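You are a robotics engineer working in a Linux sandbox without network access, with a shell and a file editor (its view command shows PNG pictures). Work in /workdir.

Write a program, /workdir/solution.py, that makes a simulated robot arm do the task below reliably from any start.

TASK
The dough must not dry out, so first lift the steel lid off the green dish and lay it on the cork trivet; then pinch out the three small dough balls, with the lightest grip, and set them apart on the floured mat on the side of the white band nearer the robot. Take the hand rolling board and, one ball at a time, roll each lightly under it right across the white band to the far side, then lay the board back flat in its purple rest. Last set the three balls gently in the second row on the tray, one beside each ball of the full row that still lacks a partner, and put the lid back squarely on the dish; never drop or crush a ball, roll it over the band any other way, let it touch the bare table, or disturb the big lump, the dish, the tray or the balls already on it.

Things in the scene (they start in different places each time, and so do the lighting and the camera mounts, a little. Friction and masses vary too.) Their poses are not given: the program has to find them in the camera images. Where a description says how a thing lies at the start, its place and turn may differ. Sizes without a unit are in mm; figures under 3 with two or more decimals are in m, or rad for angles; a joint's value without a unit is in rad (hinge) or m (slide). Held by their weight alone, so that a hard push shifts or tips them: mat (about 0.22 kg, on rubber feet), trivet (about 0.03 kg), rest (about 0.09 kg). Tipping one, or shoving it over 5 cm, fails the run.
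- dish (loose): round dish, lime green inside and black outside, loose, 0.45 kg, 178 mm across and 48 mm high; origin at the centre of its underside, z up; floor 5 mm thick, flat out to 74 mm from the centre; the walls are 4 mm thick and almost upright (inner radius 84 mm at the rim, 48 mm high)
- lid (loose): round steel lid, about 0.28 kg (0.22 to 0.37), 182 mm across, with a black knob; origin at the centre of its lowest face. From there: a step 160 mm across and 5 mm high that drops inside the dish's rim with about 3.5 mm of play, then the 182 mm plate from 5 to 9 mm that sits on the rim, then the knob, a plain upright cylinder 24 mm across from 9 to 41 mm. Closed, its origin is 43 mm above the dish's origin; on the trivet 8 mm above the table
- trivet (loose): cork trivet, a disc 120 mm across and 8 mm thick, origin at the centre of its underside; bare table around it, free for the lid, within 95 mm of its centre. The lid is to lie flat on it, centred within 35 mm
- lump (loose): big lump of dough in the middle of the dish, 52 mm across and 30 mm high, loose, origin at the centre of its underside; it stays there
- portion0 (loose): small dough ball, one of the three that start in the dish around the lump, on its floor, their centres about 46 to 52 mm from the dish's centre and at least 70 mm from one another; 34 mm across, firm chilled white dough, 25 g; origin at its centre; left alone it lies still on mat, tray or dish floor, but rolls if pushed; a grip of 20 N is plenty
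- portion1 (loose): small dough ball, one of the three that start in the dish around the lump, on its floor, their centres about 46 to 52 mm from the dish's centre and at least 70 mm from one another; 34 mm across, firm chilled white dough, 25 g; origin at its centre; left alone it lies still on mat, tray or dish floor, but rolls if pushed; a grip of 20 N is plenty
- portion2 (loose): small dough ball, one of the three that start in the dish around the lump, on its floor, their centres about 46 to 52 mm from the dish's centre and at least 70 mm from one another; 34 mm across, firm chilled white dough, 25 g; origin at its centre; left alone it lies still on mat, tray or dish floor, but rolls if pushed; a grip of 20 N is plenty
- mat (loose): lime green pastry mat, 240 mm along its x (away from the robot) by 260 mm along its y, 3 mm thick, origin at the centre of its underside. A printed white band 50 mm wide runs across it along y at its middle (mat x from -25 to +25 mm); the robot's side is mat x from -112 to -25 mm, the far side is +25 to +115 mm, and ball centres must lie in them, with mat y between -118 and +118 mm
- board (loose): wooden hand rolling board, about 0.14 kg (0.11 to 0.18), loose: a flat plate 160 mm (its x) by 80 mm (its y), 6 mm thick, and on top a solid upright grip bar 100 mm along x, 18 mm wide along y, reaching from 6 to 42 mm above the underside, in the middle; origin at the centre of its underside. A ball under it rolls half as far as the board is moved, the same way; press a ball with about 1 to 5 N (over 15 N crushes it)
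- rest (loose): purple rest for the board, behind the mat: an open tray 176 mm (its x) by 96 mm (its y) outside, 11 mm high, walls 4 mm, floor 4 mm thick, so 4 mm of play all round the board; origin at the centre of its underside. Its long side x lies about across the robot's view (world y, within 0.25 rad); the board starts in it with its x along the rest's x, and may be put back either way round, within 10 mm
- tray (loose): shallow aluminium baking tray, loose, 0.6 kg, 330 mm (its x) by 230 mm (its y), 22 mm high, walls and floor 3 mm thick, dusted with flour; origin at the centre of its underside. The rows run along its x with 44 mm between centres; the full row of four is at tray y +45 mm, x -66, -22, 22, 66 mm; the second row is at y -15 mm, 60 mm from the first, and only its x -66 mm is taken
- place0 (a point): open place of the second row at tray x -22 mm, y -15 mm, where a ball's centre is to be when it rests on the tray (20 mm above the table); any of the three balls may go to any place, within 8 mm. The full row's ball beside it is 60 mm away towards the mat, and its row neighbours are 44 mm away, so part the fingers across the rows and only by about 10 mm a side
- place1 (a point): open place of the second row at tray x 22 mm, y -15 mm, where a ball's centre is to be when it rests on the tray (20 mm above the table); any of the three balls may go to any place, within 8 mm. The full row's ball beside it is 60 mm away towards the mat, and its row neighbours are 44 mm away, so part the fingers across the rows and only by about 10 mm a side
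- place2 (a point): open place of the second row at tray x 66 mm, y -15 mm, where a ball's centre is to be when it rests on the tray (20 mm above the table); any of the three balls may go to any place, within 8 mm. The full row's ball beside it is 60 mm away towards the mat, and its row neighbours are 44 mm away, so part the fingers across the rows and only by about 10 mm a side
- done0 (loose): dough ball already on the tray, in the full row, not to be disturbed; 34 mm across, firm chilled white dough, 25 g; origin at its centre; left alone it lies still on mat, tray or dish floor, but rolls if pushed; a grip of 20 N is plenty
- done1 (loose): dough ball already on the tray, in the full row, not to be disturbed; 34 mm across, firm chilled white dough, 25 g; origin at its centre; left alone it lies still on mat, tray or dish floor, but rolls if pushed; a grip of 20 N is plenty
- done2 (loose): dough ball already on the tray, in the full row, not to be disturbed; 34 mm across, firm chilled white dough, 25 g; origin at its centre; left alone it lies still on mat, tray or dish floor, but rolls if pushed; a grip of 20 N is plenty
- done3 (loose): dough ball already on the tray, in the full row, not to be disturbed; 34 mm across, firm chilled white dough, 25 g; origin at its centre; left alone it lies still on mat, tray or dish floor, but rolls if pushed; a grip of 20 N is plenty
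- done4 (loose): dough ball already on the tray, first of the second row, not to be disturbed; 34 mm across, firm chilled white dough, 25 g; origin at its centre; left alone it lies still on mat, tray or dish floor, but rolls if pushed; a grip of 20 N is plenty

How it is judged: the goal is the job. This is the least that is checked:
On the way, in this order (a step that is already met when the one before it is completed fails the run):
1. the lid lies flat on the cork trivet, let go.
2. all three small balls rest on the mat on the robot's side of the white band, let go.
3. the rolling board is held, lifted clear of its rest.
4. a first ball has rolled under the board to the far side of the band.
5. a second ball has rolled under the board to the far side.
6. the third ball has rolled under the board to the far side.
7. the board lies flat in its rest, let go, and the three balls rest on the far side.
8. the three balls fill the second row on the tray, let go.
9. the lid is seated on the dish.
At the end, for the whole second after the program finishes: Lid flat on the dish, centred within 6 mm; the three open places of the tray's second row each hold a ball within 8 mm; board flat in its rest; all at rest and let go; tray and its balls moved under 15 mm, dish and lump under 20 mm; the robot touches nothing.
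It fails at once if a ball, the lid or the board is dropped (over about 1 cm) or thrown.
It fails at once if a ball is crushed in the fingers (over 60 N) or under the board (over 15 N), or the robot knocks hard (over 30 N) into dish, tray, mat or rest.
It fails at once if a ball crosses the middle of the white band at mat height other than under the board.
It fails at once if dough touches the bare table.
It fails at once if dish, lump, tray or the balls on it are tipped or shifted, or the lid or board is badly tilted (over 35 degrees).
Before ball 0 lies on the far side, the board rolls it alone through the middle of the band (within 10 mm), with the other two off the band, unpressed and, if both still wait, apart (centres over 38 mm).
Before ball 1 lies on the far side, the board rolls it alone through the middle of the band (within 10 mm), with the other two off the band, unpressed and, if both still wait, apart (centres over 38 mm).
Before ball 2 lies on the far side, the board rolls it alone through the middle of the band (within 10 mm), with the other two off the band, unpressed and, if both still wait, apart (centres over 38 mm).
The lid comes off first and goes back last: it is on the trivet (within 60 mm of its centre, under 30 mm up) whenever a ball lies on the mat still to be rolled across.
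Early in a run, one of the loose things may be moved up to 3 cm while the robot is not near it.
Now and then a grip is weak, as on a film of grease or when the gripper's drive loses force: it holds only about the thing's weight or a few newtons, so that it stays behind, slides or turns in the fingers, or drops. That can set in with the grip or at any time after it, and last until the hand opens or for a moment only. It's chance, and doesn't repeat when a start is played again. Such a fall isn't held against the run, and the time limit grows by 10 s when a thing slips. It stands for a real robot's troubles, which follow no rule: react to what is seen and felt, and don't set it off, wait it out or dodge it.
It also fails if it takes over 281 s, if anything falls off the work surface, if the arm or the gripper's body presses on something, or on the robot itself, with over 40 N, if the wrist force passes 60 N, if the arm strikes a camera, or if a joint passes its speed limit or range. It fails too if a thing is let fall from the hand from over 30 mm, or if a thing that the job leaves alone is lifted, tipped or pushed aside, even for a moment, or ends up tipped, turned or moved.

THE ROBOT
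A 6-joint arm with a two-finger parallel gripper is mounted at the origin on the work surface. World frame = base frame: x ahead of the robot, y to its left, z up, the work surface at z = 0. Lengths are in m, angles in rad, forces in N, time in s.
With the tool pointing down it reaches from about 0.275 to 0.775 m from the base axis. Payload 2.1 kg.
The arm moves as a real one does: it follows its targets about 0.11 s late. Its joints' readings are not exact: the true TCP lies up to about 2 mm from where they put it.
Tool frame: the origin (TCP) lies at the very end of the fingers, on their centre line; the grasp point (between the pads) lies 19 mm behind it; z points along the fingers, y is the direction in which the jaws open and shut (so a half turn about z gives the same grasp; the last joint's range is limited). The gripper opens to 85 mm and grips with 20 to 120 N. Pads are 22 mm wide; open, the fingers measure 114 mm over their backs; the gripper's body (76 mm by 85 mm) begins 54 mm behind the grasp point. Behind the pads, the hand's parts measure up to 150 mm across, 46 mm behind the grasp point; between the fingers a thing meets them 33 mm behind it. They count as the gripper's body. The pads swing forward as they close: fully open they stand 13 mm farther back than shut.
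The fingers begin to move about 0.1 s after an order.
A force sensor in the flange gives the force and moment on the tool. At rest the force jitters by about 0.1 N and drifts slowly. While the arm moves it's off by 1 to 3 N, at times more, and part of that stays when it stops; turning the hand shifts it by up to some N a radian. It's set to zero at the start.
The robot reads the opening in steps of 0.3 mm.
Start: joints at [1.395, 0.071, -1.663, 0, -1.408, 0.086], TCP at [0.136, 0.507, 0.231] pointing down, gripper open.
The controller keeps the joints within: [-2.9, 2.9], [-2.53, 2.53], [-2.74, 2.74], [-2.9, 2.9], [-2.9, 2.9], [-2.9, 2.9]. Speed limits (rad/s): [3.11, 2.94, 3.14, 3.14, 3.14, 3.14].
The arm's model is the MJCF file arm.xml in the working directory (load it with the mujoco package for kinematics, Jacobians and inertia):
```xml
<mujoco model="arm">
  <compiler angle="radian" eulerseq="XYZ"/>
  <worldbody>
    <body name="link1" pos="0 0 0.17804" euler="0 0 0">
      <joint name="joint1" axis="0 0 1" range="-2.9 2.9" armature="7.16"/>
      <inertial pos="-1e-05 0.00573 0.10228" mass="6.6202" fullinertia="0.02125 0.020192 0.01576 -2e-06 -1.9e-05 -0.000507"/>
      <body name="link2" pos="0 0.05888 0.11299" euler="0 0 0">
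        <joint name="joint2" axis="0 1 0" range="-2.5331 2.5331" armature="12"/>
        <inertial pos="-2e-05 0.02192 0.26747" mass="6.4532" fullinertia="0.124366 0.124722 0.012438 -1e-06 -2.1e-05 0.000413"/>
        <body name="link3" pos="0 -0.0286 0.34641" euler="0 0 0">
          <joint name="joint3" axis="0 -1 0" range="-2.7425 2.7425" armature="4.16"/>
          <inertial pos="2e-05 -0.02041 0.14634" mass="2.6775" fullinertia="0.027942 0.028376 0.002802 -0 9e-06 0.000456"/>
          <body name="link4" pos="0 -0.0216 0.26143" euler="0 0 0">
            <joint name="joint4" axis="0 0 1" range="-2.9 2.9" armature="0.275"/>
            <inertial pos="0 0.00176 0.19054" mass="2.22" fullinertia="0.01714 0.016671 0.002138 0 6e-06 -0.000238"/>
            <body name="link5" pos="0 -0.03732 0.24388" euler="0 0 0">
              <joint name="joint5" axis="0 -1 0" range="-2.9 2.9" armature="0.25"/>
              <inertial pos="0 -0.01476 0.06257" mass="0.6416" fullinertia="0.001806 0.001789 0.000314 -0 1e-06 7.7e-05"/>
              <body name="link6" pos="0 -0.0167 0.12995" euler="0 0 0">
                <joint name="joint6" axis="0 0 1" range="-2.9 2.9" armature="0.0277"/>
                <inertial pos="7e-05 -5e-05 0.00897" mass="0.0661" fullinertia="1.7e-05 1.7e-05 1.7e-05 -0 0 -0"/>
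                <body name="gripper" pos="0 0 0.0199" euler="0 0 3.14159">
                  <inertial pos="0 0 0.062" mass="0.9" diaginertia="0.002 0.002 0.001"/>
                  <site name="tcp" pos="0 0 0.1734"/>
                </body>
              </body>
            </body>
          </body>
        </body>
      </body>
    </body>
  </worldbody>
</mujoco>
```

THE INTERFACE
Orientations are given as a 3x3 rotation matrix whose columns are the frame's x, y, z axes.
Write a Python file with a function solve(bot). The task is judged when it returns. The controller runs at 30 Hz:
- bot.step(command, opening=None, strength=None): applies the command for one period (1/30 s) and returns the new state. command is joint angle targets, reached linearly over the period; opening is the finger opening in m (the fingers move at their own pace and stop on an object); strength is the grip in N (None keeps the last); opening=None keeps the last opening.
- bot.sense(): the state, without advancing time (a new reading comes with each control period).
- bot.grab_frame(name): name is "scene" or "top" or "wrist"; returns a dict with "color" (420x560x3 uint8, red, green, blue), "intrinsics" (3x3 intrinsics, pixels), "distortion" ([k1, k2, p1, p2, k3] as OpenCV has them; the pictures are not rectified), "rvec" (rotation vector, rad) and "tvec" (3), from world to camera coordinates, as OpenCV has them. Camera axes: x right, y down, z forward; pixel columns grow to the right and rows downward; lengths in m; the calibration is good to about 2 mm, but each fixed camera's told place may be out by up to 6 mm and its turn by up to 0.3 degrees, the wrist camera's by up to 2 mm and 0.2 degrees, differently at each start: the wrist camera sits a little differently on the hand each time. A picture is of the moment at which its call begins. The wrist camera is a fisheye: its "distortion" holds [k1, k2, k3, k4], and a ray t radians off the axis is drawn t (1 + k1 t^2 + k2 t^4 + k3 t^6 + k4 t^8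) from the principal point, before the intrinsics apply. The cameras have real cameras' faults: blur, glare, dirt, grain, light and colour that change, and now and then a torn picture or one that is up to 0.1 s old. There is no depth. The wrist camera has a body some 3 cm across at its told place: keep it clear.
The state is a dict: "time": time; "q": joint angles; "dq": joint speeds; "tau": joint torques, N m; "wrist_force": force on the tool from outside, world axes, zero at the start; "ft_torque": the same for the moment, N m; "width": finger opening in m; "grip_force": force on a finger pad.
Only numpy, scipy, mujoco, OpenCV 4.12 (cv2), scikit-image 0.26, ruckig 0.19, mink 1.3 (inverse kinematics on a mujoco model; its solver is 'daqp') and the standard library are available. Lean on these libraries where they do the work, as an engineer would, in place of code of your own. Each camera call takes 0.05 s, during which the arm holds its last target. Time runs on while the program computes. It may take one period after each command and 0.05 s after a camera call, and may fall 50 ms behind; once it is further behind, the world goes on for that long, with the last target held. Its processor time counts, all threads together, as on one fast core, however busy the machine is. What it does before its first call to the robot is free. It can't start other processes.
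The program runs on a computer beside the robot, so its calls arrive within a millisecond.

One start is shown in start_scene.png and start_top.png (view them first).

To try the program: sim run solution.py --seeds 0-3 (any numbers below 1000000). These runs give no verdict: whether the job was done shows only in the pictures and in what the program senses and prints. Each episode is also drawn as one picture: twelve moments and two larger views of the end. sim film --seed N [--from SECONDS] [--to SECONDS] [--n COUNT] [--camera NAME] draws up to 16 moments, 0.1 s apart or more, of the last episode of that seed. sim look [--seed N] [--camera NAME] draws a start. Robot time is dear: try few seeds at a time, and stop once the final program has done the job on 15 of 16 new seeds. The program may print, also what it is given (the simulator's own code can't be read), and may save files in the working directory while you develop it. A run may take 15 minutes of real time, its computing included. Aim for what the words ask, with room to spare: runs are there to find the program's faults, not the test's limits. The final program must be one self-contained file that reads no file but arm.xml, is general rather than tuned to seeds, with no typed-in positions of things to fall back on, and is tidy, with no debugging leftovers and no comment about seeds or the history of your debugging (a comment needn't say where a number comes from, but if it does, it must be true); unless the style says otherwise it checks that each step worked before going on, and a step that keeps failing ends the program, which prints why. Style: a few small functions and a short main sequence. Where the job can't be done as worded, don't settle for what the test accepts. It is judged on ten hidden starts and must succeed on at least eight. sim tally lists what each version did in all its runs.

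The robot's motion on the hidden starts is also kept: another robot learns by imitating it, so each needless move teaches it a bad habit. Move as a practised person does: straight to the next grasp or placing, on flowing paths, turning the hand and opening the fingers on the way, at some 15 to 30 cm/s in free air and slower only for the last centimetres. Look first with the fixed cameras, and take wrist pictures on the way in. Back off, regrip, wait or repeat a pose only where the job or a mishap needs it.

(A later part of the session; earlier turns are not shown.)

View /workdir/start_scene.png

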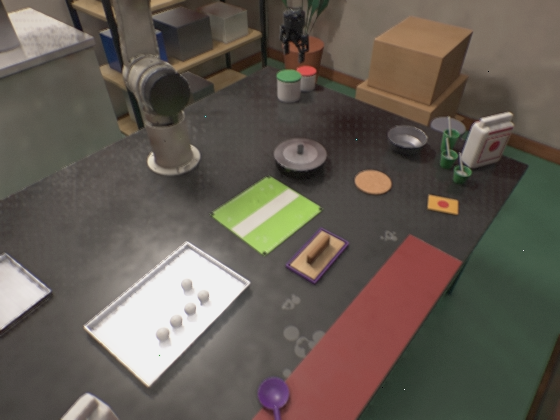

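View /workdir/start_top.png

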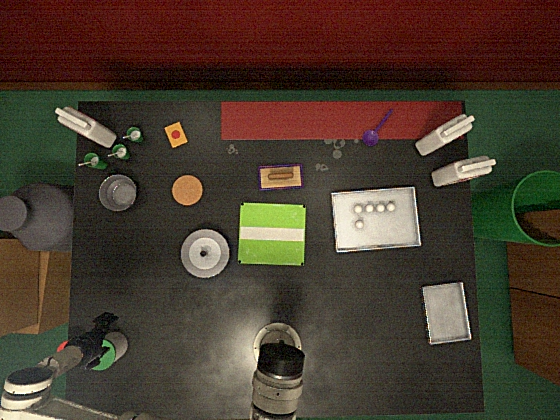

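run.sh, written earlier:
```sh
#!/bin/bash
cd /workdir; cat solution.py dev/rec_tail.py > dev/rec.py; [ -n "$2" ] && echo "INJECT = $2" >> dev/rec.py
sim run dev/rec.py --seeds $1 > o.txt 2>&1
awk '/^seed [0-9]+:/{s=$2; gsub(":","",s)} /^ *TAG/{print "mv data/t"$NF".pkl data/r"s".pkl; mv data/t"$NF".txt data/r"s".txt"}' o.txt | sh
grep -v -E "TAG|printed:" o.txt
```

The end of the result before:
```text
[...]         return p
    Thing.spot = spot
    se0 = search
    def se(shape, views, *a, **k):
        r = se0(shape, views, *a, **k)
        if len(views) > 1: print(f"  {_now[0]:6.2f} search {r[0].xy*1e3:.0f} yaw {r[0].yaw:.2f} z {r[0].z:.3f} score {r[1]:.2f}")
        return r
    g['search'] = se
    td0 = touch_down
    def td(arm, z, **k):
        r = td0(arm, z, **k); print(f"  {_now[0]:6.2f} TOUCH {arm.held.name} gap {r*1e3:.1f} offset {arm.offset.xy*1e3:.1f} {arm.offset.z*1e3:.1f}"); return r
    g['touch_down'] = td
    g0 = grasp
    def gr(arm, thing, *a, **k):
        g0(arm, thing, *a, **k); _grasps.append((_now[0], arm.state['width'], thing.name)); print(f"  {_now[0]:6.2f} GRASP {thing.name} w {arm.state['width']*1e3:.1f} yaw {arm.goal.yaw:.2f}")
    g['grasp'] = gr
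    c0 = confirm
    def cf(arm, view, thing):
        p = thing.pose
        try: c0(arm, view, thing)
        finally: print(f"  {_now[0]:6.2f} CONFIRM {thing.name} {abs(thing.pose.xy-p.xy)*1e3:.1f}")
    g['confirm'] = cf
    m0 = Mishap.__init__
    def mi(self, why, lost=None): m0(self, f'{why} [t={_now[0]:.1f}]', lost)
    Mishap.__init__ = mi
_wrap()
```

```bash
cd /workdir && time dev/run.sh 14-15 "[('lid',0,0.0,.5,.003),('lid',2,0.0,.5,.003),('board',0,0.0,.5,.003),('ball',1,0.0,.5,.003)]"; grep -v spot data/r14.txt; ls -t pics | head
```

```text
seed 14: stopped at 45.47 s: joint 3 passed its speed limit (45.47 s, 0.58 s of it while the program computed)
  peaks (forces smoothed over 0.04 s; joint_speed as a share of its limit): {'wrist_N': 30.19, 'joint_speed': 1.12}
    uncover: the lid slipped out of the fingers [t=3.9]
    ball_to_mat: the ball slipped out of the fingers [t=19.3]
    ball_to_mat: the wrist camera does not show the ball clearly [t=30.6]
    roll_balls: the board slipped out of the fingers [t=42.6]
seed 15: ran (99.19 s, 1.19 s of it while the program computed)
  peaks (forces smoothed over 0.04 s; joint_speed as a share of its limit): {'wrist_N': 9.68, 'joint_speed': 0.6}
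    uncover: the lid slipped out of the fingers [t=3.7]
    ball_to_mat: the ball slipped out of the fingers [t=19.4]
    roll_balls: the board slipped out of the fingers [t=35.2]
    roll_balls: a ball has yet to cross the band [t=43.2]
    cover: the lid slipped out of the fingers [t=89.8]
    Done.
seed 14 drawn, picture: /workdir/pics/film_38_14.png
seed 15 drawn, picture: /workdir/pics/film_38_15.png
2 run
    0.20 search 473-44j yaw 0.00 z 0.000 score 0.92
    0.20 search 459-311j yaw -0.10 z 0.000 score 0.80
    0.20 search 400+265j yaw 0.00 z 0.043 score 0.94
    0.20 search 715-10j yaw 1.82 z 0.004 score 0.72
    0.20 search 600+390j yaw 0.00 z 0.000 score 0.90
    3.20 GRASP lid w 23.0 yaw 1.31
uncover: the lid slipped out of the fingers [t=3.9]
    5.17 search 474+285j yaw 0.00 z 0.044 score 0.47
    8.03 GRASP lid w 23.0 yaw 1.31
    9.45 TOUCH lid gap 15.4 offset -0.4-0.2j -18.2
    9.65 CONFIRM lid 7.0
    9.82 search 449+290j yaw -0.00 z 0.000 score 0.49
    9.82 search 443+335j yaw -0.00 z 0.022 score 0.86
    9.82 search 428+257j yaw -0.00 z 0.022 score 0.65
    9.82 search 488+287j yaw -0.00 z 0.022 score 0.46
   12.47 GRASP ball w 32.4 yaw 2.04
   15.83 TOUCH ball gap -0.0 offset -2.4+0.0j 11.0
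   16.03 CONFIRM ball 1.0
   18.67 GRASP ball w 32.4 yaw 0.47
ball_to_mat: the ball slipped out of the fingers [t=19.3]
   20.53 search 520+253j yaw 0.00 z 0.020 score 0.72
   20.53 search 481-134j yaw 0.00 z 0.020 score 0.19
   24.63 GRASP ball w 32.4 yaw -0.58
   27.43 TOUCH ball gap 0.7 offset 8.4+0.0j 11.0
   27.63 CONFIRM ball 1.3
ball_to_mat: the wrist camera does not show the ball clearly [t=30.6]
   31.83 search 427+268j yaw -0.00 z 0.020 score 0.89
   31.83 search 493+55j yaw -0.00 z 0.020 score 0.18
   35.80 GRASP ball w 32.4 yaw 0.47
   38.90 TOUCH ball gap 0.6 offset -0.1+0.0j 11.0
   39.10 CONFIRM ball 0.7
   41.90 GRASP board w 17.2 yaw 1.80
roll_balls: the board slipped out of the fingers [t=42.6]
   43.82 search 855+139j yaw 1.53 z 0.004 score 0.51
film_38_15.png
film_38_14.png
film_36_13.png
film_36_12.png
film_34_8.png
film_34_7.png
film_34_6.png
film_34_5.png
film_30_7.png
film_30_6.png

real	4m8.083s
user	0m0.067s
sys	0m0.043s
```

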